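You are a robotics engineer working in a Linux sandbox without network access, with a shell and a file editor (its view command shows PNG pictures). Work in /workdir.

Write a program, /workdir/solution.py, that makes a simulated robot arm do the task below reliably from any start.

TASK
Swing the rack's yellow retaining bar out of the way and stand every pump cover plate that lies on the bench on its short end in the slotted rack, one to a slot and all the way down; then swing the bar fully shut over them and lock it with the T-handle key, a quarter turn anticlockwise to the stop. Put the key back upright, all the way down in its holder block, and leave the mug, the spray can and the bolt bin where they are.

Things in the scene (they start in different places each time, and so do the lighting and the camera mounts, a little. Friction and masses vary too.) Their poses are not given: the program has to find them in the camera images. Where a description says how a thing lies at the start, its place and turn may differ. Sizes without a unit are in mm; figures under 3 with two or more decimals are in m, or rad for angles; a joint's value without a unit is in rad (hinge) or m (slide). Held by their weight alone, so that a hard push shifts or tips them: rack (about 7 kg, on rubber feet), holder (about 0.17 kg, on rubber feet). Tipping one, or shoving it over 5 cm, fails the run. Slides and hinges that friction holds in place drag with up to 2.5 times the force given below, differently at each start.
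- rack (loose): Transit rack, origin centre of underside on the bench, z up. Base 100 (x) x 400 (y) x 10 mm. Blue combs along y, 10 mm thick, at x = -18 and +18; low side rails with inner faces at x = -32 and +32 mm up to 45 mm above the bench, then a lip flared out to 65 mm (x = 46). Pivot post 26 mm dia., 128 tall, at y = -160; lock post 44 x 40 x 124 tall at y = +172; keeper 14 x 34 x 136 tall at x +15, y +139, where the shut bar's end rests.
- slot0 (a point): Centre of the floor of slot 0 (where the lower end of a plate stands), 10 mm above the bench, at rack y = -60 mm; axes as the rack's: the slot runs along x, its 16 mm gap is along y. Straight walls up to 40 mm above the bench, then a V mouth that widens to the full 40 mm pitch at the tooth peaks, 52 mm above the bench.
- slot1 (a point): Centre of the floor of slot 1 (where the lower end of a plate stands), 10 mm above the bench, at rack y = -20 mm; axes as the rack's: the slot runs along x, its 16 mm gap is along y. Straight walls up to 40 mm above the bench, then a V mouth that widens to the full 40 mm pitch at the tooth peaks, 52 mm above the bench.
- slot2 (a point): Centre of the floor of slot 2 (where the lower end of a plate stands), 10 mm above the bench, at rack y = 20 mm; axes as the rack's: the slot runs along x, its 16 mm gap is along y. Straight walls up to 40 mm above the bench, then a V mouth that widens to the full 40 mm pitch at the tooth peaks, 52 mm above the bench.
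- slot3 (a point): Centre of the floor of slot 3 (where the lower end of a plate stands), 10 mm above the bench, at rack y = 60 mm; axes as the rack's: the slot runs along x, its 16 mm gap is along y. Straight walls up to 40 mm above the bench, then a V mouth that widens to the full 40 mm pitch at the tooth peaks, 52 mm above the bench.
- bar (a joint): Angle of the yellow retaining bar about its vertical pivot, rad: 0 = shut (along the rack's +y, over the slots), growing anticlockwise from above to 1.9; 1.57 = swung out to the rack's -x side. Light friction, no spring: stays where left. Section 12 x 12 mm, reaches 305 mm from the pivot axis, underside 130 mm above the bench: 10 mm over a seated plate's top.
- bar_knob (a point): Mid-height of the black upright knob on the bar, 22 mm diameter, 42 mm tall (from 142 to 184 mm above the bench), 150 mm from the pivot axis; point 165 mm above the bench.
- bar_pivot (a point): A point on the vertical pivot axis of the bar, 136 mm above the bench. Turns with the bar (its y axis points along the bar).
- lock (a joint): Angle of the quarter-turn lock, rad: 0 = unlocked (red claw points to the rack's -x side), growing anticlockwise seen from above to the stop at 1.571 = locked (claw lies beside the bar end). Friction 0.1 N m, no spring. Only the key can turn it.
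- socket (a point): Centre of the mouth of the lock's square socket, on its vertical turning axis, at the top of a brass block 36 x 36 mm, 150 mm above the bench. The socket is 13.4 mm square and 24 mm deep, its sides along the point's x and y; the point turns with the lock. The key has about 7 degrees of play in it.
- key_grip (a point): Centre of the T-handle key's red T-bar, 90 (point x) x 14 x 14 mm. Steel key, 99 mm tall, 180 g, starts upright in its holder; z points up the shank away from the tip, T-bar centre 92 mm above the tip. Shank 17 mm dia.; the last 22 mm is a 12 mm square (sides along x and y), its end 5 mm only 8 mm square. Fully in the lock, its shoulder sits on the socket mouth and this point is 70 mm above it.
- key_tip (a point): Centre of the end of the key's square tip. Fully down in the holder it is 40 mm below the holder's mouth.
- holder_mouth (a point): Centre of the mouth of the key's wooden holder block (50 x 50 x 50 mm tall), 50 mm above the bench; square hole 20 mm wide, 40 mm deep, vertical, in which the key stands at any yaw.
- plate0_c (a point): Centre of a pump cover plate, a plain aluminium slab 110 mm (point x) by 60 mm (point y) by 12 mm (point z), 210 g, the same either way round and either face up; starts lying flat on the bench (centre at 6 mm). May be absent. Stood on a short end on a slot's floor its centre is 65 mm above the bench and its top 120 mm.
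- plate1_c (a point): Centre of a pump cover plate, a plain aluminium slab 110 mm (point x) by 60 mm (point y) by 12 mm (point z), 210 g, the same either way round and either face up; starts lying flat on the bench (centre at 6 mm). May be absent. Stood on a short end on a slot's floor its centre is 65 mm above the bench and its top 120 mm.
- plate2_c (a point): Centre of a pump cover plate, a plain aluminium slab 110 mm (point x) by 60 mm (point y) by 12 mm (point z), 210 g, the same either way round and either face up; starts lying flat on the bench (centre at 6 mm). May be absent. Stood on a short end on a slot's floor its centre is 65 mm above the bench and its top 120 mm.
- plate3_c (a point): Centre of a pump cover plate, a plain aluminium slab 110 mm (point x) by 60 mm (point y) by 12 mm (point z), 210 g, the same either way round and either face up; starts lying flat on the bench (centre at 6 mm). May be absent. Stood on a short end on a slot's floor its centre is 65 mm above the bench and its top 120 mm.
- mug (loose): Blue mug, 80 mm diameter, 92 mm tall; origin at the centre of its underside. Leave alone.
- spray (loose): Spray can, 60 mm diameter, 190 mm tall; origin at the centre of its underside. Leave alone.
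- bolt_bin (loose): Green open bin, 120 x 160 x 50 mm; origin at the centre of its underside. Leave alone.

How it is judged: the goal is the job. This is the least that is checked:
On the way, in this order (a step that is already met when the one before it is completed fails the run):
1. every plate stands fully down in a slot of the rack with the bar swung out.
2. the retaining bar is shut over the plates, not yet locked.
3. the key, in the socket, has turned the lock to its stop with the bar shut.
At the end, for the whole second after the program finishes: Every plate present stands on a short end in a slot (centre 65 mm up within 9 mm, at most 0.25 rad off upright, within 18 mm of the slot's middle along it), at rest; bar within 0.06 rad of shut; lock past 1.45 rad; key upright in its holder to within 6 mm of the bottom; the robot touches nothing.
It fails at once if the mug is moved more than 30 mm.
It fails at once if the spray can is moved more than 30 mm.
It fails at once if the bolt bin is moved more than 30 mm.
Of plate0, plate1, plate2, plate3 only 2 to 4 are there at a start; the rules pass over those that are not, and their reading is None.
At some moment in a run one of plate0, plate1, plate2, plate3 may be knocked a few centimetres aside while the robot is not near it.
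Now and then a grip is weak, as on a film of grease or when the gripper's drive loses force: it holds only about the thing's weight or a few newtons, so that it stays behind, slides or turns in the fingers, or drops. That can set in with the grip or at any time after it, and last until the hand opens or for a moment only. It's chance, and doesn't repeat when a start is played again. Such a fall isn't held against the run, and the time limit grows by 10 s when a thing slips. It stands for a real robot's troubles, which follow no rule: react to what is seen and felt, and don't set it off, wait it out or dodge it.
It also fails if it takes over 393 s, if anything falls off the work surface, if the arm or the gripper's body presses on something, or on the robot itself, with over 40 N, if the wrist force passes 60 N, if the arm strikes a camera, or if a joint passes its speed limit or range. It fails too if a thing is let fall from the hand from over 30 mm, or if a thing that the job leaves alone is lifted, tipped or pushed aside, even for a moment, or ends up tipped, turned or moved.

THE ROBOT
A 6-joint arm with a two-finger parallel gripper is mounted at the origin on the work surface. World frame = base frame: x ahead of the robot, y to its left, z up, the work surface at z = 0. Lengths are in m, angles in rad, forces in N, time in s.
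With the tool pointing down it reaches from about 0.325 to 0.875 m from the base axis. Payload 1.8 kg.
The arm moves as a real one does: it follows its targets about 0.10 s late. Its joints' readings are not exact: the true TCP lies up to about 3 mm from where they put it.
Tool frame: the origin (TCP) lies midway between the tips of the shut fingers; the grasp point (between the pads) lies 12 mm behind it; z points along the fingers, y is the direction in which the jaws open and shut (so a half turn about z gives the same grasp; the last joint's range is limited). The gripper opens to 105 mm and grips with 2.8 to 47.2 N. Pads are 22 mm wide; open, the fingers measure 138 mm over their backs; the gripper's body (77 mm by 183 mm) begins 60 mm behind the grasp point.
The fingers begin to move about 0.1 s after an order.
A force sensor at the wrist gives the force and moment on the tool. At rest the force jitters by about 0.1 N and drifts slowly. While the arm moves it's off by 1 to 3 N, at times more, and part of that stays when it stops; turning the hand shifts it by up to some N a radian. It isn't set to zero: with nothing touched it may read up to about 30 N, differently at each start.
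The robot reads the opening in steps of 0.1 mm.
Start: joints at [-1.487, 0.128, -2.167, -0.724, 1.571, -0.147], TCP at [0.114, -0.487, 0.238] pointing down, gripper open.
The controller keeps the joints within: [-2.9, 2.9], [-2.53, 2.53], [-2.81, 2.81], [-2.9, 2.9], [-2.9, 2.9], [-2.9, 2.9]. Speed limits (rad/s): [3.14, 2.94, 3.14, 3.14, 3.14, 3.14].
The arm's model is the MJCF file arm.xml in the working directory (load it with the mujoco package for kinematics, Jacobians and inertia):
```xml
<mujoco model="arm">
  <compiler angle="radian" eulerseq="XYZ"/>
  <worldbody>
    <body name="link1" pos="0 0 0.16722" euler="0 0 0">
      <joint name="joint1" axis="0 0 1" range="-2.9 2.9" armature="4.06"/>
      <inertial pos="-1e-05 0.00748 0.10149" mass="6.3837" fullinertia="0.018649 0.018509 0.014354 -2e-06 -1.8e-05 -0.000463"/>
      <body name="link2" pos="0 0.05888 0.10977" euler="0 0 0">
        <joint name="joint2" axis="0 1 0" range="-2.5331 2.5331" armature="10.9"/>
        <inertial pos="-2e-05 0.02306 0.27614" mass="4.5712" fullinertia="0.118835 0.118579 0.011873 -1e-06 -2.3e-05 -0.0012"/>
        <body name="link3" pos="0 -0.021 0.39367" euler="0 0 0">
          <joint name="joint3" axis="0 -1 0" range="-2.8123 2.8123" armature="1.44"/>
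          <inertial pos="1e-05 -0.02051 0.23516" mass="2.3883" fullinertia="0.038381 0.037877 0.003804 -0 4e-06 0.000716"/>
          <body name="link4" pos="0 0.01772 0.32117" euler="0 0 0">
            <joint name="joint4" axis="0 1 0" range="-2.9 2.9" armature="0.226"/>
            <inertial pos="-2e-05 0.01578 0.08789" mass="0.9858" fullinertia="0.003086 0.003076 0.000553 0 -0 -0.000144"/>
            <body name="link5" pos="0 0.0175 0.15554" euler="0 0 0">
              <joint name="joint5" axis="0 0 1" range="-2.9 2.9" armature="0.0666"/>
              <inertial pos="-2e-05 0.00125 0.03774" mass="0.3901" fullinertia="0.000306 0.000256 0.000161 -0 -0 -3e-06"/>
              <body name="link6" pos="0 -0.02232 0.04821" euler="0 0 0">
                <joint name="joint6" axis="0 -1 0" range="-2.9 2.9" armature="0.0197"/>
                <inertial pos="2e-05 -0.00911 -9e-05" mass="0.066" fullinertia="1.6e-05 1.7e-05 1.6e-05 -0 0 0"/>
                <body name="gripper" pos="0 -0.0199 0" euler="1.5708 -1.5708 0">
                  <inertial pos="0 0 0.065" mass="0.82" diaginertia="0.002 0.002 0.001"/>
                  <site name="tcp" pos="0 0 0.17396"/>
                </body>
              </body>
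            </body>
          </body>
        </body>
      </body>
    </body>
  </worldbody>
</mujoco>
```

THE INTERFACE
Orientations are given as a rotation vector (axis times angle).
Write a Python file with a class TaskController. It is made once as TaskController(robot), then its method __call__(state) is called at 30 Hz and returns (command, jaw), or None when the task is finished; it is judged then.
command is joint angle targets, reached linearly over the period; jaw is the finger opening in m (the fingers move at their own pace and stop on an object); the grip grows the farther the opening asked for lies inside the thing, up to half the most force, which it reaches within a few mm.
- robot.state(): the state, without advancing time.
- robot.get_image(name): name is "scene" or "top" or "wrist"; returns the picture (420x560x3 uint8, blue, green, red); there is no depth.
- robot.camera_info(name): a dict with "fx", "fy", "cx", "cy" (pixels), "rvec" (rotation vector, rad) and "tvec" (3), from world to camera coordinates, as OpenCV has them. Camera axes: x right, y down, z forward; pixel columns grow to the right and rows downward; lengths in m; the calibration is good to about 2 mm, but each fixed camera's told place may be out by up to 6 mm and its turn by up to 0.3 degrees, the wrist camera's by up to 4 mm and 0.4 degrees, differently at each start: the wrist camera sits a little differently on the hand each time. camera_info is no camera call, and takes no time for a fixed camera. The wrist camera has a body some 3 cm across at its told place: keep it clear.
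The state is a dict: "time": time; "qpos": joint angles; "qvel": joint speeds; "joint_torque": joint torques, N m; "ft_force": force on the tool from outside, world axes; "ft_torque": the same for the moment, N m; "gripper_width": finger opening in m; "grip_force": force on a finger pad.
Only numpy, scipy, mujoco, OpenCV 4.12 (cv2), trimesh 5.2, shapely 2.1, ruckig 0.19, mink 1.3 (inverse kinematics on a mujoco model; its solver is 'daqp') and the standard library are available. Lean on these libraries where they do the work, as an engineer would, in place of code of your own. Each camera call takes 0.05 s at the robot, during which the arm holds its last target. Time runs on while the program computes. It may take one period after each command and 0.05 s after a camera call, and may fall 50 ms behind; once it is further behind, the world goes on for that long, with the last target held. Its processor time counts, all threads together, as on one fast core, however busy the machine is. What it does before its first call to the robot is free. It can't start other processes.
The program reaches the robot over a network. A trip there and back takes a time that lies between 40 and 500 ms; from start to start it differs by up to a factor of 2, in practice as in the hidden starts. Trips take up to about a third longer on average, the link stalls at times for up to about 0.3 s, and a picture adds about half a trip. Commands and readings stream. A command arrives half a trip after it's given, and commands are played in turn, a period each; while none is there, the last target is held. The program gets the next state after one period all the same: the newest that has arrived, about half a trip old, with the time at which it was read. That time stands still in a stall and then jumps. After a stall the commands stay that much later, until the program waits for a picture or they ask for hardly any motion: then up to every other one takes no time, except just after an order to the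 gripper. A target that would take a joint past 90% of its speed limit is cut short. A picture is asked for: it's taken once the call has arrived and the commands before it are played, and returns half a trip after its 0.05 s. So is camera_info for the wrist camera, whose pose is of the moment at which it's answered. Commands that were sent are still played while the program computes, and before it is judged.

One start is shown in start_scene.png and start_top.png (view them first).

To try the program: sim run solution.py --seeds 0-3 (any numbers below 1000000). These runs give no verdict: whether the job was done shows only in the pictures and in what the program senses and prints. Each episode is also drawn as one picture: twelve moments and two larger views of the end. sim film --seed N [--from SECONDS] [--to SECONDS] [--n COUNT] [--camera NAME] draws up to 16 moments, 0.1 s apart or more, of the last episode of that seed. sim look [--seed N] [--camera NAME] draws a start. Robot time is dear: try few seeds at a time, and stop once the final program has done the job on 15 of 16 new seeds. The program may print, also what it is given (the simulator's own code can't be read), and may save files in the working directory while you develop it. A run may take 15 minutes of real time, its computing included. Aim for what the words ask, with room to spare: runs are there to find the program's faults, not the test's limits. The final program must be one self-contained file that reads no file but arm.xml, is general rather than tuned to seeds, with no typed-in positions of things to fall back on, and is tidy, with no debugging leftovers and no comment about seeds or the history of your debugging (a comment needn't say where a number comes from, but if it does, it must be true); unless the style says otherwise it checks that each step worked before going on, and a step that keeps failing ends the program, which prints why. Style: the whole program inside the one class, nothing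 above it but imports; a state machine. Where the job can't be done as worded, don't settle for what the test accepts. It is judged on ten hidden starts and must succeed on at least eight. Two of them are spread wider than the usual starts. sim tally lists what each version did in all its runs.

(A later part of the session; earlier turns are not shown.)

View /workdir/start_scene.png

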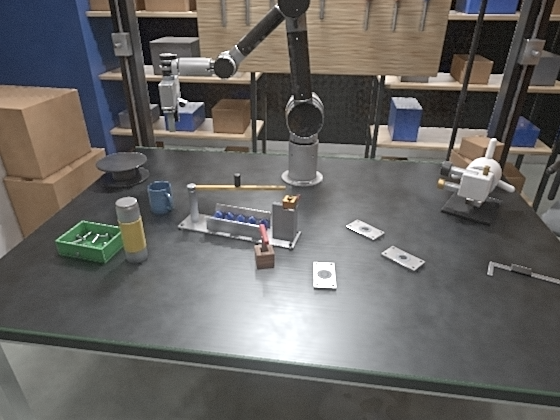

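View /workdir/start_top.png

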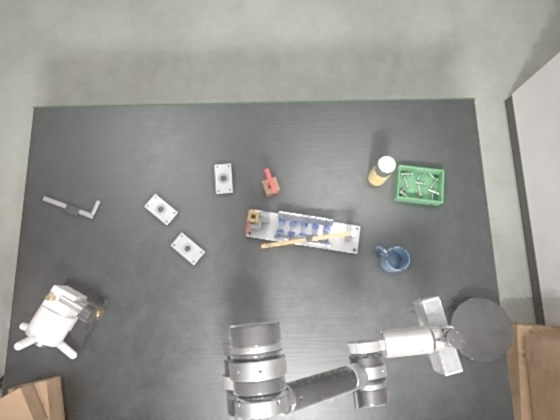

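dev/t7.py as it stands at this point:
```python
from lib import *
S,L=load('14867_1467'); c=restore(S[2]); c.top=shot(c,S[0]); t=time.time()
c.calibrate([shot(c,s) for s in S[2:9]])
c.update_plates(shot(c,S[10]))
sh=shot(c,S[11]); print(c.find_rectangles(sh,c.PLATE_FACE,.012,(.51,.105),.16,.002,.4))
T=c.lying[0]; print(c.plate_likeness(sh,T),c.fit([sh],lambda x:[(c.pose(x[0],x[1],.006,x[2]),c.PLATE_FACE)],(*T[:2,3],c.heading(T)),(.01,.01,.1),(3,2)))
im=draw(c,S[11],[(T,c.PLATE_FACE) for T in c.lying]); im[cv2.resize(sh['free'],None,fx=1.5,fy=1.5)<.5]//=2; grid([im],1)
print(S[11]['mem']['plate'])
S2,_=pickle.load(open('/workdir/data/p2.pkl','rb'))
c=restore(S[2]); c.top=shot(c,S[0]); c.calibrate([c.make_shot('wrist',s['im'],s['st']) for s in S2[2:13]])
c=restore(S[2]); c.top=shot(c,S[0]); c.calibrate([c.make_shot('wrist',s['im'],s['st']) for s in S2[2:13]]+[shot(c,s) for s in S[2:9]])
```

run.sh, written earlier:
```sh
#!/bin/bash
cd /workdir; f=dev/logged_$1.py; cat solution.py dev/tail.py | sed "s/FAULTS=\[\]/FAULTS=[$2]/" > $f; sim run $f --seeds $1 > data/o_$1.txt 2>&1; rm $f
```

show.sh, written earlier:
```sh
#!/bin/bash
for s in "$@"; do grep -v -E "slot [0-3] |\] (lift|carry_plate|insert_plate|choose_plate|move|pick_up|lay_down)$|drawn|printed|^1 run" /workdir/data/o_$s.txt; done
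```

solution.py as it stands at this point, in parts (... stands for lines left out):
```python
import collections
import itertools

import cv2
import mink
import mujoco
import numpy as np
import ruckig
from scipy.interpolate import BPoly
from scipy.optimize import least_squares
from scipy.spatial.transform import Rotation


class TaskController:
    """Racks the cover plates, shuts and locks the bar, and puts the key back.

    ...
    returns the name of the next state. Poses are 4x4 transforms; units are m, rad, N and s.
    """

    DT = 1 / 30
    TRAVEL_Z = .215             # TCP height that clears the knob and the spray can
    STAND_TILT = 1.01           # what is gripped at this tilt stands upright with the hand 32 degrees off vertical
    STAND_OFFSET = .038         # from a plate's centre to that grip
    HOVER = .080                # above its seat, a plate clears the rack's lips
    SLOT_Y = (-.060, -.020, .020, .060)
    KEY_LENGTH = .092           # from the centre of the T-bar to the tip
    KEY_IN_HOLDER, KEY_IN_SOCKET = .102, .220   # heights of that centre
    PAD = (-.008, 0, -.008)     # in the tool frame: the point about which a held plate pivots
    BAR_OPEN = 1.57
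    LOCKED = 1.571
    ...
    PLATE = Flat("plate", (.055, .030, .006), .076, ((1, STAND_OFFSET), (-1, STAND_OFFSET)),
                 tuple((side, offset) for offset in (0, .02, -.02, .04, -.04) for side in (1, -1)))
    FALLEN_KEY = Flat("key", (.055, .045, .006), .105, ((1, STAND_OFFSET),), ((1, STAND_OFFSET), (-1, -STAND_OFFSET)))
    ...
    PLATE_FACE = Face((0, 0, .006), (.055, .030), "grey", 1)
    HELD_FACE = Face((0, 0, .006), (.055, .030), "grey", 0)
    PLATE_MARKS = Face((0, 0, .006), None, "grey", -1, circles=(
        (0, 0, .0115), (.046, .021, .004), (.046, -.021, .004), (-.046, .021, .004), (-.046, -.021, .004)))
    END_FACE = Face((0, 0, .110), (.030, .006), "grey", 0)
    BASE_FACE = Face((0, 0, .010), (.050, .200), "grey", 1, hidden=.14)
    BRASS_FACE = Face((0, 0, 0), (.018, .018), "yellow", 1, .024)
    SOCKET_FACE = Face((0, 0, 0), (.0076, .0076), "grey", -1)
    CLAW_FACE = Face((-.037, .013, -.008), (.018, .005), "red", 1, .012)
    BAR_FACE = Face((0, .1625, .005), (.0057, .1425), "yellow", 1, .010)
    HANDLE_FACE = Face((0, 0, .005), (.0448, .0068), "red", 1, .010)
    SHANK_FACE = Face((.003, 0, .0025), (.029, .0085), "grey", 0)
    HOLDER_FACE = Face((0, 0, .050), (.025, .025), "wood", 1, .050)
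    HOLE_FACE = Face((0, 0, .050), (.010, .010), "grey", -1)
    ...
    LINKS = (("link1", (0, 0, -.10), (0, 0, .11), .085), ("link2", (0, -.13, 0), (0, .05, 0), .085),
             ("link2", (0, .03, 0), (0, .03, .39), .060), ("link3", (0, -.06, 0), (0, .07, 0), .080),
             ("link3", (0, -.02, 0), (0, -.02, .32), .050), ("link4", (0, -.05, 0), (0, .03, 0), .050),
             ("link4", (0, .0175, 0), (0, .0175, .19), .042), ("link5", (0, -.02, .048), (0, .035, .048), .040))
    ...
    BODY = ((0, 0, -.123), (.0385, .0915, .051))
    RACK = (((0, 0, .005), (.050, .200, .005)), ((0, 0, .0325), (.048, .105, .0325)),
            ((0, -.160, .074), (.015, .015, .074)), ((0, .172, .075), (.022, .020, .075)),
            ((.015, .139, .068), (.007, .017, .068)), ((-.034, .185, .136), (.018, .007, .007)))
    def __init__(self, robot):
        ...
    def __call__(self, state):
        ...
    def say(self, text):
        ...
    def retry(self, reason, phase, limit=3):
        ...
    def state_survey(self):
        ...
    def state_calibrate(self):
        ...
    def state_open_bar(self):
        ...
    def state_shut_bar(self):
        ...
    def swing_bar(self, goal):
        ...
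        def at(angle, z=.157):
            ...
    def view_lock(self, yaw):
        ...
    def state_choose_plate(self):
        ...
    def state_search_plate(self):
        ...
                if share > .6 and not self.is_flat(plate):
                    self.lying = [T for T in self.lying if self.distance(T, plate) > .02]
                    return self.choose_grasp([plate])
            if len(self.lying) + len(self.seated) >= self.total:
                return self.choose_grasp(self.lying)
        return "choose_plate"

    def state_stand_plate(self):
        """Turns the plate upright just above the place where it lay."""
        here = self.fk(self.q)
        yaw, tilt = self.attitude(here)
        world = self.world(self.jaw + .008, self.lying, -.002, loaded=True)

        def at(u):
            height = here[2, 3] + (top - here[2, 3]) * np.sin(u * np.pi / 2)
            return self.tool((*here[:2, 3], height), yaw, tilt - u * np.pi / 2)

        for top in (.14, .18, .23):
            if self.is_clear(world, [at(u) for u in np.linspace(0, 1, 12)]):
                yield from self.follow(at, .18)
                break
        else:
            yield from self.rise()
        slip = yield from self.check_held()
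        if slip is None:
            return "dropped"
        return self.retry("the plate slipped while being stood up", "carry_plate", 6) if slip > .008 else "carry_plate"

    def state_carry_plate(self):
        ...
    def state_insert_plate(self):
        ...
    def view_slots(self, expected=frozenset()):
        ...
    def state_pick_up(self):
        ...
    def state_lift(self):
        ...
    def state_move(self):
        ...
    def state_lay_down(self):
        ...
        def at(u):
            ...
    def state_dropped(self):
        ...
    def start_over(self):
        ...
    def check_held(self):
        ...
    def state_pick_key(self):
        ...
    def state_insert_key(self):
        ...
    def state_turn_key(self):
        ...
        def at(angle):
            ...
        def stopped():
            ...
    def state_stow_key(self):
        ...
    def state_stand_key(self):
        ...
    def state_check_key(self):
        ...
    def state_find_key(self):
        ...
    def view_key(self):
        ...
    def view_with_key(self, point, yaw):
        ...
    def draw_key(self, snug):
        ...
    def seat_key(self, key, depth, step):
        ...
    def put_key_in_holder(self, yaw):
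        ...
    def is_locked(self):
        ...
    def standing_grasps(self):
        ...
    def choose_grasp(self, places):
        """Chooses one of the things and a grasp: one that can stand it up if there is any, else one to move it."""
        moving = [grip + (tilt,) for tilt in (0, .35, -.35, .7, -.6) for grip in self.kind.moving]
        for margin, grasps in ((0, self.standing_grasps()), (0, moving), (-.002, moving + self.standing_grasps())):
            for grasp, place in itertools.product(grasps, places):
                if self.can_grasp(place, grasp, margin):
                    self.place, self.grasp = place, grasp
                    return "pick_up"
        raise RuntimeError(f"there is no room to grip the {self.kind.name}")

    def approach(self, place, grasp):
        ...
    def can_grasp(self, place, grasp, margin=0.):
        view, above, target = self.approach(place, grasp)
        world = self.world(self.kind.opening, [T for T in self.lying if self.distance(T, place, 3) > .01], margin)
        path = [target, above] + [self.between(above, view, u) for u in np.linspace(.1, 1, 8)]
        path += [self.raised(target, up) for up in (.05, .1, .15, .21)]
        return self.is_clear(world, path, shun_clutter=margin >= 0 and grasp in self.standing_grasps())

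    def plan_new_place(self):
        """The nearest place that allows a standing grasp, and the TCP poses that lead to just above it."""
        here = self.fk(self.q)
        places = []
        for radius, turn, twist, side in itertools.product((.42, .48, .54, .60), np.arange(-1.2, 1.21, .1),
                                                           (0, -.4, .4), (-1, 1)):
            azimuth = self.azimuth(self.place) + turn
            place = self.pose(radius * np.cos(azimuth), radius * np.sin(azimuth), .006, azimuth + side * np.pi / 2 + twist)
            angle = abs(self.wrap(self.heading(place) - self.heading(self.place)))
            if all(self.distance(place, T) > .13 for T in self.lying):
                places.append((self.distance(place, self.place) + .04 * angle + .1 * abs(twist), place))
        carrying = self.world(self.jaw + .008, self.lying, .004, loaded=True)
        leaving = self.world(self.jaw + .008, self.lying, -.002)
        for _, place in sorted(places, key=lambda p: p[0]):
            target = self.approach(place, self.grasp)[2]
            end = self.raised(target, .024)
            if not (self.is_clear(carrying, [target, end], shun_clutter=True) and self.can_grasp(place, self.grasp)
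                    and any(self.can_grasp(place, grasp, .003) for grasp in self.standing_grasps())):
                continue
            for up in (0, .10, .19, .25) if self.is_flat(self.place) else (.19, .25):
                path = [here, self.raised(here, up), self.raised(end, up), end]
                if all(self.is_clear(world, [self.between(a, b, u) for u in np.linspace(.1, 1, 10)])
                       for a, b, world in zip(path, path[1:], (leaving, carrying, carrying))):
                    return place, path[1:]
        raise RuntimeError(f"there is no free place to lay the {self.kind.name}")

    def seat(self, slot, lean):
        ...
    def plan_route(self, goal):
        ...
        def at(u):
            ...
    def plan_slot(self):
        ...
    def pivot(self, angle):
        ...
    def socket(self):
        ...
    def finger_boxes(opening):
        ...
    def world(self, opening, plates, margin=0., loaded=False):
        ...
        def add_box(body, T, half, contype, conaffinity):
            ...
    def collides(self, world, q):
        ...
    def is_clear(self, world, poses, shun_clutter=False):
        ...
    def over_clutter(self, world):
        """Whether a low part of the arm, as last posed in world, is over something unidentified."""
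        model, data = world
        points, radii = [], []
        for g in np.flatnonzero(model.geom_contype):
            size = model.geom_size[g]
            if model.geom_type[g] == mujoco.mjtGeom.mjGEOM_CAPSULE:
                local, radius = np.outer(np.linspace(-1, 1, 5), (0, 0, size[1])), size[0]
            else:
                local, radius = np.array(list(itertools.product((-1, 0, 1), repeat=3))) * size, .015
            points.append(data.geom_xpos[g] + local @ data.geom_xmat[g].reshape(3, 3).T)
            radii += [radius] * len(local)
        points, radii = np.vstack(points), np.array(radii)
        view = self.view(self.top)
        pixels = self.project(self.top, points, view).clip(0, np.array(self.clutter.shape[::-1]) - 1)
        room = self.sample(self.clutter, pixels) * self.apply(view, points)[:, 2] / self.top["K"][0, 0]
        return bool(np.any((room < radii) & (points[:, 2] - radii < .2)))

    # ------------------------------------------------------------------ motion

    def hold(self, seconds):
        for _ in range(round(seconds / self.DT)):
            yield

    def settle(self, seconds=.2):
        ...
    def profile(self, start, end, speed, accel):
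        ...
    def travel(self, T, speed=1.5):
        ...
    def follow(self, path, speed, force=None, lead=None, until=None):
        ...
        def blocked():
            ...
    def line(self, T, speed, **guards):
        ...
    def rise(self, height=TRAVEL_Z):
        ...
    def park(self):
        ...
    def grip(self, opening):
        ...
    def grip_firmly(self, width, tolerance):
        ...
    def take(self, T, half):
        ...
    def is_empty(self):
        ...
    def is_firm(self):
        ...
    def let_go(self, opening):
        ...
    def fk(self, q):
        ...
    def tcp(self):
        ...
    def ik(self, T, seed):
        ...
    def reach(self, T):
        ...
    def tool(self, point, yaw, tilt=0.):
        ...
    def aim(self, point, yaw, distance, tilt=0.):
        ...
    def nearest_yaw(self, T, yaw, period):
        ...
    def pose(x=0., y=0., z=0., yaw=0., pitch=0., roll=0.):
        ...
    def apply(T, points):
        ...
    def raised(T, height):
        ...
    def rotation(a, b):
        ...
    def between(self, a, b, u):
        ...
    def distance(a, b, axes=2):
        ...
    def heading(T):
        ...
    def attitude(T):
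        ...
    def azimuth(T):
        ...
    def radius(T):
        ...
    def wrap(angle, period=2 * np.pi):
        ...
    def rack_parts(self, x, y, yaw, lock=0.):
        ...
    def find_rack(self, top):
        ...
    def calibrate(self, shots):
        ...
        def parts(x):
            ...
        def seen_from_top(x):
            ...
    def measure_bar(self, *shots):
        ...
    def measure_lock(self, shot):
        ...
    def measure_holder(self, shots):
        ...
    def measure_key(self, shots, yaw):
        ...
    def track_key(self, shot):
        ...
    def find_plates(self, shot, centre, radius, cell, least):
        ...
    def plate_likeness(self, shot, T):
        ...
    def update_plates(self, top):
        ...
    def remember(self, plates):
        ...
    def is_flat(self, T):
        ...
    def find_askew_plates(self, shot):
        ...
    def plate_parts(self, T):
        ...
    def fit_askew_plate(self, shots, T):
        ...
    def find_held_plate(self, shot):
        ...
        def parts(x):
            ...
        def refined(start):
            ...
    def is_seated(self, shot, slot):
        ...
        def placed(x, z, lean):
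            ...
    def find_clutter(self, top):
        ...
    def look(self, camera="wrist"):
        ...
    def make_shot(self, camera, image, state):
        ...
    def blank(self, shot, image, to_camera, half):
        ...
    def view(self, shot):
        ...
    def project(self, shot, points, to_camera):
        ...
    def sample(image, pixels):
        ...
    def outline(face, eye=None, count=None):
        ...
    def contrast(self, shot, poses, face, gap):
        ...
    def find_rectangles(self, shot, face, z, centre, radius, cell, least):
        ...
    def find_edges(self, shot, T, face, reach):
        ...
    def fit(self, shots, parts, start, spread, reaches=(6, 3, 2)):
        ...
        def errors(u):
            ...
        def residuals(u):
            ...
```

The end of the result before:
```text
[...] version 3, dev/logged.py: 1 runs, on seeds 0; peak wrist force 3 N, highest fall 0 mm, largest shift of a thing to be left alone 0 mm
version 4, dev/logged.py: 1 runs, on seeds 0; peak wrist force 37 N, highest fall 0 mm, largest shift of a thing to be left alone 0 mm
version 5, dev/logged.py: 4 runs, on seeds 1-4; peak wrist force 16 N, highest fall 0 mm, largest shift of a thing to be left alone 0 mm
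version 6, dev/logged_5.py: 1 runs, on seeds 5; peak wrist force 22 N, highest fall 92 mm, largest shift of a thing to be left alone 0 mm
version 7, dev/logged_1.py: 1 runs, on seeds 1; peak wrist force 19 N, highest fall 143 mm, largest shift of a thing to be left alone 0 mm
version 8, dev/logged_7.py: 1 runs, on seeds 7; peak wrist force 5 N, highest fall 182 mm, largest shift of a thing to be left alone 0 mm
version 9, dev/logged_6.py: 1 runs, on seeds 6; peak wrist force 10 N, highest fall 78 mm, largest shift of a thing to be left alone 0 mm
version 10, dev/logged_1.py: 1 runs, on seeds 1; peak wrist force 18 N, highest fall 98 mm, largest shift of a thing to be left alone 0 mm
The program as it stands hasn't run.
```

```bash
cd /workdir && sed -n 1400,1460p solution.py; (dev/run.sh 8 "" & dev/run.sh 9 "" & dev/run.sh 10 "" & wait); dev/show.sh 8 9 10
```

```text
            if all(np.hypot(find[1] - k[1], find[2] - k[2]) > .045 for k in kept):
                kept.append(find)
        return kept

    def find_edges(self, shot, T, face, reach):
        """Edges within reach pixels of a face's outline: model points, pixels, normals, and the count looked for."""
        to_camera = self.view(shot) @ T
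        points, outward = self.outline(face, np.linalg.inv(to_camera)[:3, 3])
        pixels = self.project(shot, points, to_camera)
        along, across = (self.project(shot, points + .001 * d, to_camera) - pixels
                         for d in (np.cross([0, 0, 1], outward), outward))
        normals = along[:, ::-1] * [1, -1] / (np.linalg.norm(along, axis=1, keepdims=True) + 1e-9)
        normals *= np.sign((across * normals).sum(1))[:, None]
        steps = np.arange(-reach - 1.5, reach + 1.6, .5)
        lines = pixels[:, None] + steps[:, None] * normals[:, None]
        level = self.sample(shot[face.channel], lines)
        slope = (level[:, :-4] + level[:, 1:-3] - level[:, 3:-1] - level[:, 4:]) / 2
        slope, steps = face.polarity * slope if face.polarity else abs(slope), steps[2:-2]
        peak = (slope[:, 1:-1] >= slope[:, :-2]) & (slope[:, 1:-1] > slope[:, 2:])
        merit = peak * slope[:, 1:-1] * np.exp(-.5 * (steps[1:-1] / reach) ** 2)
        best = merit.argmax(1) + 1
        a, b, c = (slope[np.arange(len(points)), best + k] for k in (-1, 0, 1))
        shift = steps[best] + .25 * (a - c) / np.minimum(a - 2 * b + c, -1e-6)
        visible = self.sample(shot["free"], lines).min(1) > .5
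        good = visible & (merit.max(1) > 7)
        return points[good], (pixels + shift[:, None] * normals)[good], normals[good], visible.sum()

    def fit(self, shots, parts, start, spread, reaches=(6, 3, 2)):
        """Fits the parameters x of parts(x) -> [(pose, face)] to the edges in the pictures.

        Returns x and, for each part, the share of its visible outline that lies on an edge.
        """
        start, spread = np.array(start, float), np.array(spread, float)

        def errors(u):
            placed = parts(start + u * spread)
            rows = [[np.zeros(0)] for _ in placed]
            for shot, edges in zip(shots, found):
                view = self.view(shot)
                for row, (T, _), (points, pixels, normals, _) in zip(rows, placed, edges):
                    if len(points):
                        row.append(((self.project(shot, points, view @ T) - pixels) * normals).sum(1))
            return [np.concatenate(row) for row in rows]

        def residuals(u):
            e = np.concatenate(errors(u)) * 4 / reach
            return np.r_[np.sign(e) * np.sqrt(np.log1p(e * e)) * reach / 4, u]

        u = np.zeros(len(start))
        for reach in reaches:
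            placed = parts(start + u * spread)
            found = [[self.find_edges(shot, T, face, reach) for T, face in placed] for shot in shots]
            u = least_squares(residuals, u, max_nfev=8, ftol=1e-4).x
        sought = np.array([[e[3] for e in edges] for edges in found]).sum(0)
        hits = np.array([(abs(e) < 1.2).sum() for e in errors(u)])
        return start + u * spread, hits / np.maximum(sought, 12)
seed 8: ran (204.04 s, 2.59 s of it while the program computed)
  peaks (forces smoothed over 0.04 s; joint_speed as a share of its limit): {'wrist_N': 15.32, 'joint_speed': 0.49}
    id 189272
    [  1.0 s] bar 0.394 0.59 [0.7]
    [  1.0 s] plates [([0.546, 0.285], -0.01), ([0.517, 0.456], 2.17), ([0.468, 0.112], 2.14)]
    [  1.0 s] calibrate
    [ 16.0 s] calib [ 0.1 -1.3  1.4 -3.4 -2.2  2.1 -0.1 -3.  -2.1 -1.2 -3.7 -0.4] [0.78 0.88 0.86 0.94 1.   0.97] lock 0.023 rack [ 0.5739 -0.1849  0.1176]
    [ 16.0 s] holder [ 0.33 -0.2 ] [0.72 0.44]
    [ 16.0 s] bar 0.399 3.97 [0.67]
    [ 16.0 s] open_bar
    [ 19.5 s] bar 0.400 0.61 [0.71]
    [ 27.5 s] bar 1.564 0.71 [0.76]
    [ 27.9 s] plates [([0.544, 0.288], -0.01), ([0.519, 0.528], 2.18), ([0.466, 0.115], 2.17)]
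    [ 37.5 s] the grip is weak: gripping anew
    [ 40.2 s] held [  0.1   0.2 -13.1] 0.95
    [ 40.2 s] stand_plate
    [ 42.6 s] held [ 0.1 -0.1  9.1] 0.96
    [ 45.9 s] held [ 0.   0.  -2.7] 0.9
    [ 56.2 s] plates [([0.544, 0.288], -0.01), ([0.519, 0.528], 2.18)]
    [ 64.3 s] held [-0.7  0.6 -1.9] 0.96
    [ 66.0 s] held [ 0.  -0.2  2.3] 0.97
    [ 66.0 s] the plate has to be laid down and gripped anew
    [ 70.5 s] plates [([0.53, 0.281], -0.68), ([0.519, 0.528], 2.18)]
    [ 78.9 s] held [  1.    1.1 -12.8] 0.92
    [ 78.9 s] stand_plate
    [ 81.3 s] held [0.1 0.7 7.7] 0.93
    [ 85.6 s] held [ 0.1 -0.5  1.7] 0.78
    [ 96.1 s] plates [([0.519, 0.528], 2.18)]
    [105.2 s] held [-1.3  0.8  4. ] 0.93
    [107.3 s] held [-0.  -0.4 -9.7] 0.99
    [107.3 s] the plate has to be laid down and gripped anew
    [111.8 s] plates [([0.496, 0.337], 2.17)]
    [120.3 s] held [  0.5   0.4 -12.6] 0.98
    [120.3 s] stand_plate
    [122.7 s] held [0.5 0.1 8.8] 0.81
    [127.3 s] held [-0.1  0.3  0.3] 0.91
    [137.7 s] plates []
    [140.2 s] plates []
    [140.2 s] shut_bar
    [142.2 s] bar 1.566 0.65 [0.75]
    [153.4 s] lock 0.029 0.04 1.90 [-0.63  0.08] [0.58 1.   0.96]
    [153.4 s] bar -0.000 0.79 [0.7]
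    [153.4 s] pick_key
    [156.8 s] key [ 0.6823  0.0739  0.1018 -0.1803  0.0104] [0.97] off [-0.35 -1.11]
    [161.0 s] held key [-0.001   0.0011 -0.0036] [1.]
    [163.6 s] insert_key
    [167.3 s] held key [ 0.0003 -0.0012  0.0052] [0.9]
    [171.8 s] key depth short 0.0018 [-1.9  0.7 11.9] [ 0.0013 -0.0002  0.0018]
    [171.8 s] turn_key
    [177.5 s] turned 0.350 torque -0.57
    [184.3 s] stow_key
    [186.0 s] held key [ 0.0005 -0.0011  0.0036] [1.]
    [186.0 s] holder [-2.09 -0.95] [0.81 1.  ]
    [187.7 s] held key [ 0.     -0.0009  0.0086] [0.95]
    [194.5 s] key depth short 0.0031 [-1.8  0.4 17.7] [ 0.002  -0.      0.0031]
    [196.0 s] check_key
    [198.5 s] lock 1.572 1.60 1.86 [ 0.31 -0.52] [1.   1.   0.83]
    [198.5 s] bar 0.000 0.95 [0.71]
    [202.5 s] key [0.6818 0.0739 0.1017 0.2191 0.0131] [0.96] off [ 1.31 -0.18]
    [202.5 s] done
    id 189272 trip 0.22
seed 9: ran (183.19 s, 3.9 s of it while the program computed)
  peaks (forces smoothed over 0.04 s; joint_speed as a share of its limit): {'wrist_N': 9.43, 'joint_speed': 0.5}
    id 205694
    [  1.0 s] bar 0.240 0.57 [0.73]
    [  1.0 s] plates [([0.646, 0.263], 0.67), ([0.491, 0.265], 3.03)]
    [  1.0 s] calibrate
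    [ 16.6 s] calib [-2.3 -1.4  0.7  2.  -3.  -4.4 -0.  -0.3 -0.  -0.5 -4.4  0.4] [0.76 0.78 0.96 0.97 0.95] lock 0.149 rack [ 0.4367 -0.2647  0.1116]
    [ 16.6 s] holder [-0.76  0.  ] [0.71 0.35]
    [ 16.6 s] bar 0.251 3.86 [0.62]
    [ 16.6 s] open_bar
    [ 20.1 s] bar 0.251 0.57 [0.72]
    [ 28.5 s] bar 1.563 0.59 [0.77]
    [ 28.8 s] plates [([0.637, 0.262], 0.66), ([0.483, 0.263], 3.03)]
    [ 37.4 s] held [-1.1  0.3  2.4] 0.88
    [ 39.3 s] held [0.1 0.2 5.2] 0.83
    [ 39.3 s] the plate has to be laid down and gripped anew
    [ 43.9 s] plates [([0.445, 0.306], 2.17), ([0.587, 0.304], 0.67)]
    [ 52.4 s] held [  1.2   0.7 -28.1] 0.75
    [ 52.4 s] stand_plate
    [ 54.8 s] held [ 0.5 -1.5 19.4] 0.75
    [ 59.7 s] held [ 0.3 -0.3 -0.5] 0.8
    [ 70.6 s] plates [([0.587, 0.304], 0.66)]
    [ 79.7 s] held [-0.3  0.8  3.6] 0.8
    [ 82.0 s] held [ 0.6 -0.5 -3.5] 0.83
    [ 82.0 s] the plate has to be laid down and gripped anew
    [ 86.6 s] plates [([0.532, 0.278], 2.05)]
    [ 94.9 s] held [  0.9  -0.  -25.2] 0.74
    [ 94.9 s] stand_plate
    [ 97.3 s] held [ 0.5 -1.4 14.7] 0.7
    [103.4 s] held [ 0.1 -0.2  5.4] 0.67
    [115.2 s] plates []
    [117.9 s] plates []
    [117.9 s] shut_bar
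    [120.1 s] bar 1.561 0.60 [0.74]
    [131.3 s] lock 0.159 0.18 1.84 [-0.73  0.  ] [0.6  1.   0.96]
    [131.3 s] bar -0.000 0.78 [0.75]
    [131.3 s] pick_key
    [135.3 s] key [ 0.5917 -0.0603  0.1022  0.3131  0.0023] [0.77] off [ 0.71 -0.41]
    [139.6 s] held key [-0.0017 -0.0005 -0.0047] [1.]
    [142.5 s] insert_key
    [146.8 s] held key [-0.0004  0.0008  0.0044] [0.91]
    [151.4 s] key depth short -0.0001 [-2.5 -3.3 -6.2] [ 0.      0.     -0.0001]
    [151.4 s] turn_key
    [156.9 s] turned 0.350 torque -0.50
    [162.5 s] stow_key
    [164.4 s] held key [-0.0005  0.0006 -0.0086] [0.83]
    [164.4 s] holder [-1.3   0.62] [0.85 1.  ]
    [166.2 s] held key [ 0.0003 -0.0001 -0.0093] [0.87]
    [173.5 s] key depth short 0.0000 [-3.9 -1.5 -4.1] [0.0001 0.0002 0.    ]
    [175.0 s] check_key
    [177.5 s] lock 1.583 1.60 1.78 [0.59 0.22] [1.   1.   0.96]
    [177.5 s] bar -0.000 0.91 [0.65]
    [181.6 s] key [ 0.5902 -0.06    0.1     0.2092 -0.0178] [0.81] off [ 0.54 -0.76]
    [181.6 s] done
    id 205694 trip 0.23
seed 10: ran (169.94 s, 4.35 s of it while the program computed)
  peaks (forces smoothed over 0.04 s; joint_speed as a share of its limit): {'wrist_N': 4.3, 'joint_speed': 0.48}
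    id 186672
    [  0.9 s] bar 0.322 0.57 [0.82]
    [  0.9 s] plates [([0.508, 0.283], 0.75), ([0.487, 0.427], 1.09), ([0.439, 0.086], 1.1), ([0.386, 0.318], 0.92)]
    [  0.9 s] calibrate
    [ 16.5 s] calib [ 0.5 -2.8 -3.3  1.7  3.3 -1.8 -0.  -0.2 -1.1 -3.8 -4.   0.1] [0.78 0.85 0.8  0.97 0.96 0.92 1.  ] lock 0.068 rack [ 0.5384 -0.122  -0.1356]
    [ 16.5 s] holder [ 0.33 -0.8 ] [0.74 0.42]
    [ 16.5 s] bar 0.313 4.00 [0.63]
    [ 16.5 s] open_bar
    [ 20.1 s] bar 0.314 0.66 [0.66]
    [ 28.4 s] bar 1.568 0.66 [0.76]
    [ 28.7 s] plates [([0.506, 0.284], 0.75), ([0.484, 0.427], 1.1), ([0.384, 0.317], 0.93), ([0.478, 0.079], 1.12)]
    [ 37.2 s] held [-0.2  0.9 -5.9] 0.84
    [ 39.5 s] held [0.1 0.2 5. ] 0.93
    [ 39.5 s] the plate has to be laid down and gripped anew
    [ 44.1 s] plates [([0.484, 0.427], 1.1), ([0.384, 0.317], 0.93), ([0.523, 0.294], -0.66), ([0.478, 0.079], 1.12)]
    [ 51.5 s] the grip is weak: gripping anew
    [ 52.9 s] the grip is weak: gripping anew
    [ 55.6 s] held [ 2.000e-01 -1.200e+00 -2.755e+02] 0.89
    [ 55.6 s] the grip on the plate is weak
    [ 62.5 s] plates [([0.484, 0.427], 1.1), ([0.384, 0.317], 0.93), ([0.522, 0.295], -0.66), ([0.478, 0.078], 1.12)]
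    [ 70.4 s] held [  0.9  -0.4 -15.1] 0.97
    [ 70.4 s] stand_plate
    [ 72.8 s] held [0.1 0.7 6.5] 0.9
    [ 76.7 s] held [0.  0.4 3.3] 0.96
    [ 86.9 s] plates [([0.478, 0.078], 1.12), ([0.484, 0.426], 1.1), ([0.384, 0.317], 0.93)]
    [ 95.6 s] held [-0.4  1.  -6.5] 0.88
    [ 97.5 s] held [ 0.  -0.1  0.7] 0.92
    [ 97.5 s] the plate has to be laid down and gripped anew
    [102.3 s] plates [([0.484, 0.426], 1.1), ([0.37, 0.306], 1.86), ([0.478, 0.079], 1.11)]
    [110.5 s] held [  1.1   1.1 -19.7] 0.97
    [110.5 s] stand_plate
    [112.9 s] held [ 0.2 -0.3 17.5] 0.89
    [117.1 s] held [-0.1  0.2  0.7] 0.95
    [127.2 s] plates [([0.484, 0.427], 1.1), ([0.478, 0.079], 1.12)]
    [136.0 s] held [-0.5  0.2  7.2] 0.92
    [137.8 s] held [ 0.1 -0.3 -5.4] 0.9
    [137.8 s] the plate has to be laid down and gripped anew
    [142.4 s] plates [([0.449, 0.397], 1.89), ([0.478, 0.079], 1.12)]
    [150.8 s] held [  1.5   0.6 -20.1] 0.98
    [150.8 s] stand_plate
    [153.2 s] held [ 0.4 -0.5 15.6] 0.92
    [157.7 s] held [ 0.1  0.3 -2.9] 0.98
    [167.8 s] plates [([0.478, 0.079], 1.12)]
    [167.8 s] giving up in choose_plate: there is no room to grip the plate
    id 186672 trip 0.22
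```

```bash
cd /workdir && cat dev/lib.py; ls pics | tail; cat data/o_10.txt | tail -5
```

```text
import sys,pickle,time; sys.path.insert(0,'/workdir')
from solution import *
np.set_printoptions(precision=3,suppress=True,linewidth=200)
def load(i): return pickle.load(open(f'/workdir/data/r_{i}.pkl','rb'))
def restore(s,c=None):
    import copy
    c=c or TaskController(None)
    for k,v in copy.deepcopy(s['mem']).items(): setattr(c,k,v)
    c.state=s['st']; return c
def shot(c,s): return c.make_shot(s['camera'],s['im'],s['st'])
def draw(c,s,parts,k=1.5):
    sh=shot(c,s); im=cv2.resize(s['im'],None,fx=k,fy=k,interpolation=cv2.INTER_CUBIC)
    for T,f in parts:
        C=c.view(sh)@T
        for u in c.project(sh,c.outline(f,np.linalg.inv(C)[:3,3])[0],C): cv2.circle(im,tuple(np.round((u+.5)*k-.5).clip(-9,9999).astype(int)),1,(0,255,0),-1)
    return im
def grid(I,n,path='/workdir/m.png'):
    I=list(I)+[I[0]*0]*(-len(I)%n); cv2.imwrite(path,np.vstack([np.hstack(I[k:k+n]) for k in range(0,len(I),n)]))
look_48.png
look_49.png
look_5.png
look_50.png
look_6.png
look_7.png
look_8.png
look_9.png
part_0_3.png
part_1_1.png
    [167.8 s] plates [([0.478, 0.079], 1.12)]
    [167.8 s] giving up in choose_plate: there is no room to grip the plate
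    id 186672 trip 0.22
seed 10 drawn, picture: /workdir/pics/film_15_10.png
1 run
```

View /workdir/pics/film_15_10.png

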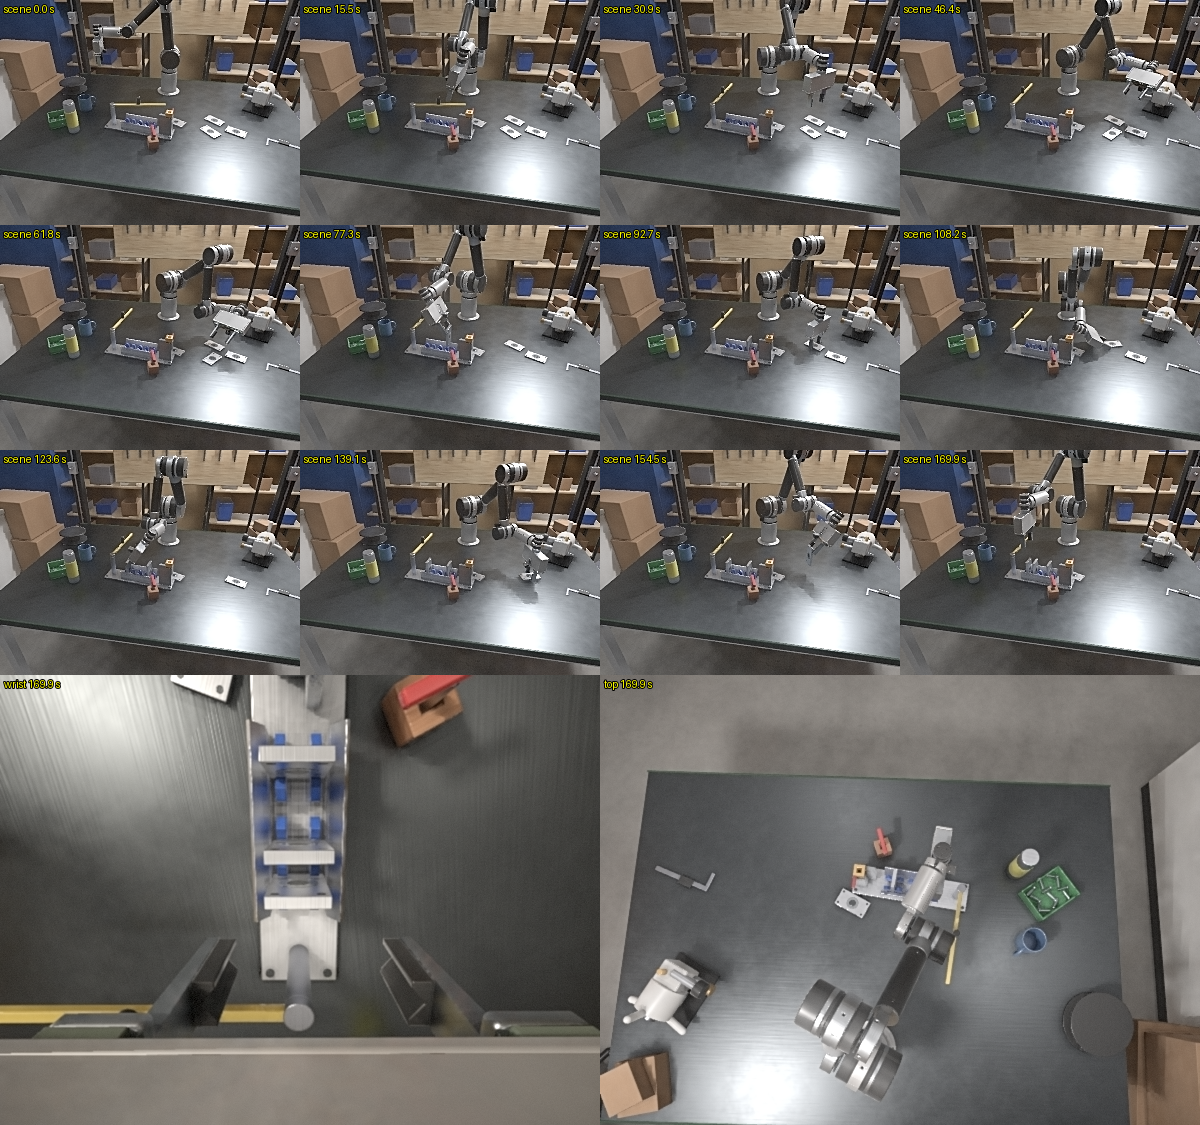

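```bash
cd /workdir && cat dev/ed.py && cat > /tmp/e.py <<'EOF'
import sys; sys.path.insert(0,'dev')
from ed import *
rep("import ruckig\n","import ruckig\nimport shapely\n")
rep("""    HOVER = .080 ""","""    PUSH_OPENING = .020
    HOVER = .080 """)
rep('''    def state_stand_plate(self):''','''    def state_push_plate(self):
        """Slides a plate that is hemmed in to where it can be gripped."""
        plate, start, end = self.plan_push()
        self.jaw = self.PUSH_OPENING
        yield from self.travel(self.raised(start, self.TRAVEL_Z))
        if (yield from self.line(self.raised(start, .02), .2, force=12)):
            if (yield from self.line(start, .04, force=8, lead=.005)):
                yield from self.line(end, .05, force=12, lead=.015)
                yield from self.line(self.between(self.fk(self.q), start, .1), .05)
        self.lying = [T for T in self.lying if T is not plate]
        yield from self.rise()
        return "choose_plate"

    def state_stand_plate(self):''')
rep('''                    return "pick_up"
        raise RuntimeError''','''                    return "pick_up"
        if self.kind is self.PLATE and self.lying:
            return self.retry("there is no room to grip a plate", "push_plate", 4)
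        raise RuntimeError''')
rep('''    def plan_new_place(self):''','''    def plan_push(self):
        """A plate and the two ends of the shortest push, square to one of its sides, that frees it."""
        for distance, plate, side in itertools.product((.05, .08, .12, .17, .23), self.lying, range(4)):
            frame = plate @ self.pose(yaw=side * np.pi / 2)
            goal = frame @ self.pose(distance) @ np.linalg.inv(frame) @ plate
            others = [T for T in self.lying if T is not plate]
            swept = shapely.convex_hull(self.footprint(plate, self.PLATE.half) | self.footprint(goal, self.PLATE.half))
            things = [(self.rack, self.RACK[0][1]), (self.holder, (.035, .035))] + [(T, self.PLATE.half) for T in others]
            if (any(swept.buffer(-.003).intersects(self.footprint(*thing)) for thing in things)
                    or self.room(self.apply(goal, self.outline(self.PLATE_FACE)[0])).min() < .015):
                continue
            gripping = self.world(self.PLATE.opening, others, .006)
            if not any(self.is_clear(gripping, self.approach(goal, grip + (0,))[::-1]) for grip in self.PLATE.moving):
                continue
            pushing = self.world(self.PUSH_OPENING, others, -.002)
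            for tilt, turn in itertools.product((0, .35, -.35, .6, -.6), (0, 2, 1, 3)):
                behind = self.PLATE.half[side % 2] + (self.PUSH_OPENING / 2 + .025 if turn % 2 else .022)
                start, end = (frame @ self.tool((x - behind, 0, .011 * abs(np.sin(tilt)) - .003), turn * np.pi / 2, tilt)
                              for x in (0, distance + .012))
                path = [self.between(start, end, u) for u in np.linspace(0, 1, 12)]
                path += [self.raised(T, up) for T in (end, start) for up in (.04, .08, .14, self.TRAVEL_Z)]
                if self.is_clear(pushing, path, shun_clutter=True):
                    return plate, start, end
        raise RuntimeError("a plate can be neither gripped nor pushed free")

    def footprint(self, T, half):
        return shapely.Polygon(self.apply(T, [(x * half[0], y * half[1], 0) for x, y in
                                              ((1, 1), (-1, 1), (-1, -1), (1, -1))])[:, :2])

    def plan_new_place(self):''')
sub('''        view = self.view(self.top)
        pixels = self.project(self.top, points, view)''','''    # ------------------------------------------------------------------ motion''','''        return bool(np.any((self.room(points) < radii) & (points[:, 2] - radii < .2)))

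    def room(self, points):
        """How far each point is from anything unidentified, as seen from above."""
        view = self.view(self.top)
        pixels = self.project(self.top, points, view).clip(0, np.array(self.clutter.shape[::-1]) - 1)
        return self.sample(self.clutter, pixels) * self.apply(view, points)[:, 2] / self.top["K"][0, 0]

''')
save()
EOF
python3 /tmp/e.py; grep -n "def room" -B6 -A10 solution.py
```

```bash
cd /workdir && cat > dev/t7.py <<'EOF'
import sys; sys.path.insert(0,'dev')
from lib import *
import shapely
S,L=load(sys.argv[1])
c=restore(S[0]); 
first=[s for s in S if s['phase']=='calibrate'][0]
c=restore(first); top=shot(c,S[0]); c.top=top; clutter=c.find_clutter(top)
last=[s for s in S if s['phase']=='choose_plate'][-1]
c=restore(last); c.top=top; c.clutter=clutter; c.say=lambda t:None
c.seated={0,1,3}
if len(c.lying):
    t=time.time(); print(c.choose_grasp(c.lying), time.time()-t); t=time.time(); p,a,b=c.plan_push(); print(a[:3,3],b[:3,3],c.attitude(a),time.time()-t)
rng=np.random.default_rng(0); n=0; res={}
im=cv2.resize(S[0]['im'],None,fx=2,fy=2)
while n<60:
    P=c.rack@c.pose(rng.uniform(-.16,.16),rng.uniform(-.1,.3),.006,rng.uniform(0,3.14))
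    f=c.footprint(P,c.PLATE.half)
    d=f.distance(c.footprint(c.rack,(.05,.2)))
    if d<=0 or d>.03 or f.intersects(c.footprint(c.holder,(.025,.025))): continue
    n+=1; c.lying=[P]; c.tries={}
    t=time.time(); r=c.choose_grasp(c.lying); col=(0,255,0)
    if r=='push_plate':
        try: p,a,b=c.plan_push(); col=(0,255,255); cv2.arrowedLine(im,*[tuple((2*c.project(top,T[:3,3],c.view(top))).astype(int)) for T in (a,b)],col,1)
        except RuntimeError: r='fail'; col=(0,0,255); print('fail',(np.linalg.inv(c.rack)@P)[:2,3],c.heading(np.linalg.inv(c.rack)@P))
    res.setdefault(r,[]).append(round(time.time()-t,1))
    if r!='pick_up': cv2.polylines(im,[(2*c.project(top,np.c_[np.array(f.exterior.coords),np.zeros(5)],c.view(top))).astype(np.int32)],True,col,1)
print({k:(len(v),max(v)) for k,v in res.items()})
cv2.imwrite(f'/tmp/p_{sys.argv[1]}.png',im[200:650,300:1000])
EOF
for i in 186672 205694 189272; do timeout 900 python3 dev/t7.py $i > /tmp/o$i 2>&1 & done; wait; cat /tmp/o186672 /tmp/o205694 /tmp/o189272; python3 -c "
import cv2,numpy as np
cv2.imwrite('m.png',np.vstack([cv2.imread(f'/tmp/p_{i}.png') for i in (186672,205694,189272)]))"
```

```text
s=open('/workdir/solution.py').read()
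def sub(a,b,new):
    global s
    i=s.index(a); j=s.index(b,i); s=s[:i]+new+s[j:]
def rep(a,b):
    global s
    assert a in s,a
    s=s.replace(a,b)
def save(): open('/workdir/solution.py','w').write(s)
841-                local, radius = np.array(list(itertools.product((-1, 0, 1), repeat=3))) * size, .015
842-            points.append(data.geom_xpos[g] + local @ data.geom_xmat[g].reshape(3, 3).T)
843-            radii += [radius] * len(local)
844-        points, radii = np.vstack(points), np.array(radii)
845-        return bool(np.any((self.room(points) < radii) & (points[:, 2] - radii < .2)))
846-
847:    def room(self, points):
848-        """How far each point is from anything unidentified, as seen from above."""
849-        view = self.view(self.top)
850-        pixels = self.project(self.top, points, view).clip(0, np.array(self.clutter.shape[::-1]) - 1)
851-        return self.sample(self.clutter, pixels) * self.apply(view, points)[:, 2] / self.top["K"][0, 0]
852-
853-    # ------------------------------------------------------------------ motion
854-
855-    def hold(self, seconds):
856-        for _ in range(round(seconds / self.DT)):
857-            yield
```

```text
push_plate 0.7279510498046875
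Traceback (most recent call last):
  File "/workdir/dev/t7.py", line 12, in <module>
    t=time.time(); print(c.choose_grasp(c.lying), time.time()-t); t=time.time(); p,a,b=c.plan_push(); print(a[:3,3],b[:3,3],c.attitude(a),time.time()-t)
                                                                                       ~~~~~~~~~~~^^
  File "/workdir/solution.py", line 688, in plan_push
    raise RuntimeError("a plate can be neither gripped nor pushed free")
RuntimeError: a plate can be neither gripped nor pushed free
fail [-0.104  0.245] 1.7001882315821482
fail [-0.12   0.168] 2.0321750663431457
fail [-0.005  0.256] 2.932896640102624
fail [-0.083  0.251] 0.1839036292883102
fail [-0.126  0.152] 2.9112652966331036
fail [0.122 0.104] 1.081088595221701
fail [-0.136 -0.072] 2.7282024842505828
fail [-0.13   0.132] 0.6193177345090272
fail [-0.119  0.19 ] 0.8794587418608082
fail [-0.099  0.245] 1.7722562583186656
fail [-0.111  0.136] 2.186115433164854
fail [-0.116  0.025] 2.247982039346052
fail [0.103 0.134] 1.4964876441561195
fail [-0.13  -0.098] 1.0139713235048922
fail [-0.106  0.131] 1.682722638878419
fail [-0.136  0.12 ] 0.6023058451446992
fail [-0.138  0.209] 2.5786515430846766
fail [-0.101  0.018] 1.8036498140408461
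fail [-0.114 -0.095] 1.3624184444587848
fail [-0.111 -0.02 ] 1.3573119880472755
fail [-0.133  0.133] 2.3108001036796435
fail [-0.123  0.168] 0.020719364671413058
fail [-0.122  0.071] 1.9581581449772951
fail [-0.114  0.2  ] 2.0998063274528525
fail [-0.046  0.266] 2.359834619090349
fail [-0.081  0.19 ] 1.494319070960651
fail [-0.111 -0.01 ] 1.4240650115257363
{'pick_up': (31, 0.5), 'fail': (27, 1.1), 'push_plate': (2, 0.6)}
fail [-0.005  0.256] 2.932896640102624
fail [0.05  0.265] 0.204949107531455
fail [-0.111  0.136] 2.186115433164854
fail [0.103 0.134] 1.4964876441561195
fail [-0.13  -0.098] 1.0139713235048922
fail [-0.101  0.018] 1.803649814040846
fail [-0.114 -0.095] 1.3624184444587848
fail [-0.111 -0.02 ] 1.3573119880472755
fail [-0.111 -0.01 ] 1.4240650115257363
fail [0.113 0.16 ] 0.8610098448334381
fail [-0.023  0.235] 0.045660722473600875
{'pick_up': (46, 0.4), 'fail': (11, 1.0), 'push_plate': (3, 0.7)}
[ WARN:0@0.007] global loadsave.cpp:275 findDecoder imread_('/tmp/p_186672.png'): can't open/read file: check file path/integrity
Traceback (most recent call last):
  File "<string>", line 3, in <module>
    cv2.imwrite('m.png',np.vstack([cv2.imread(f'/tmp/p_{i}.png') for i in (186672,205694,189272)]))
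                        ~~~~~~~~~^^^^^^^^^^^^^^^^^^^^^^^^^^^^^^^^^^^^^^^^^^^^^^^^^^^^^^^^^^^^^^^^^
ValueError: all the input arrays must have same number of dimensions, but the array at index 0 has 2 dimension(s) and the array at index 1 has 3 dimension(s)
```

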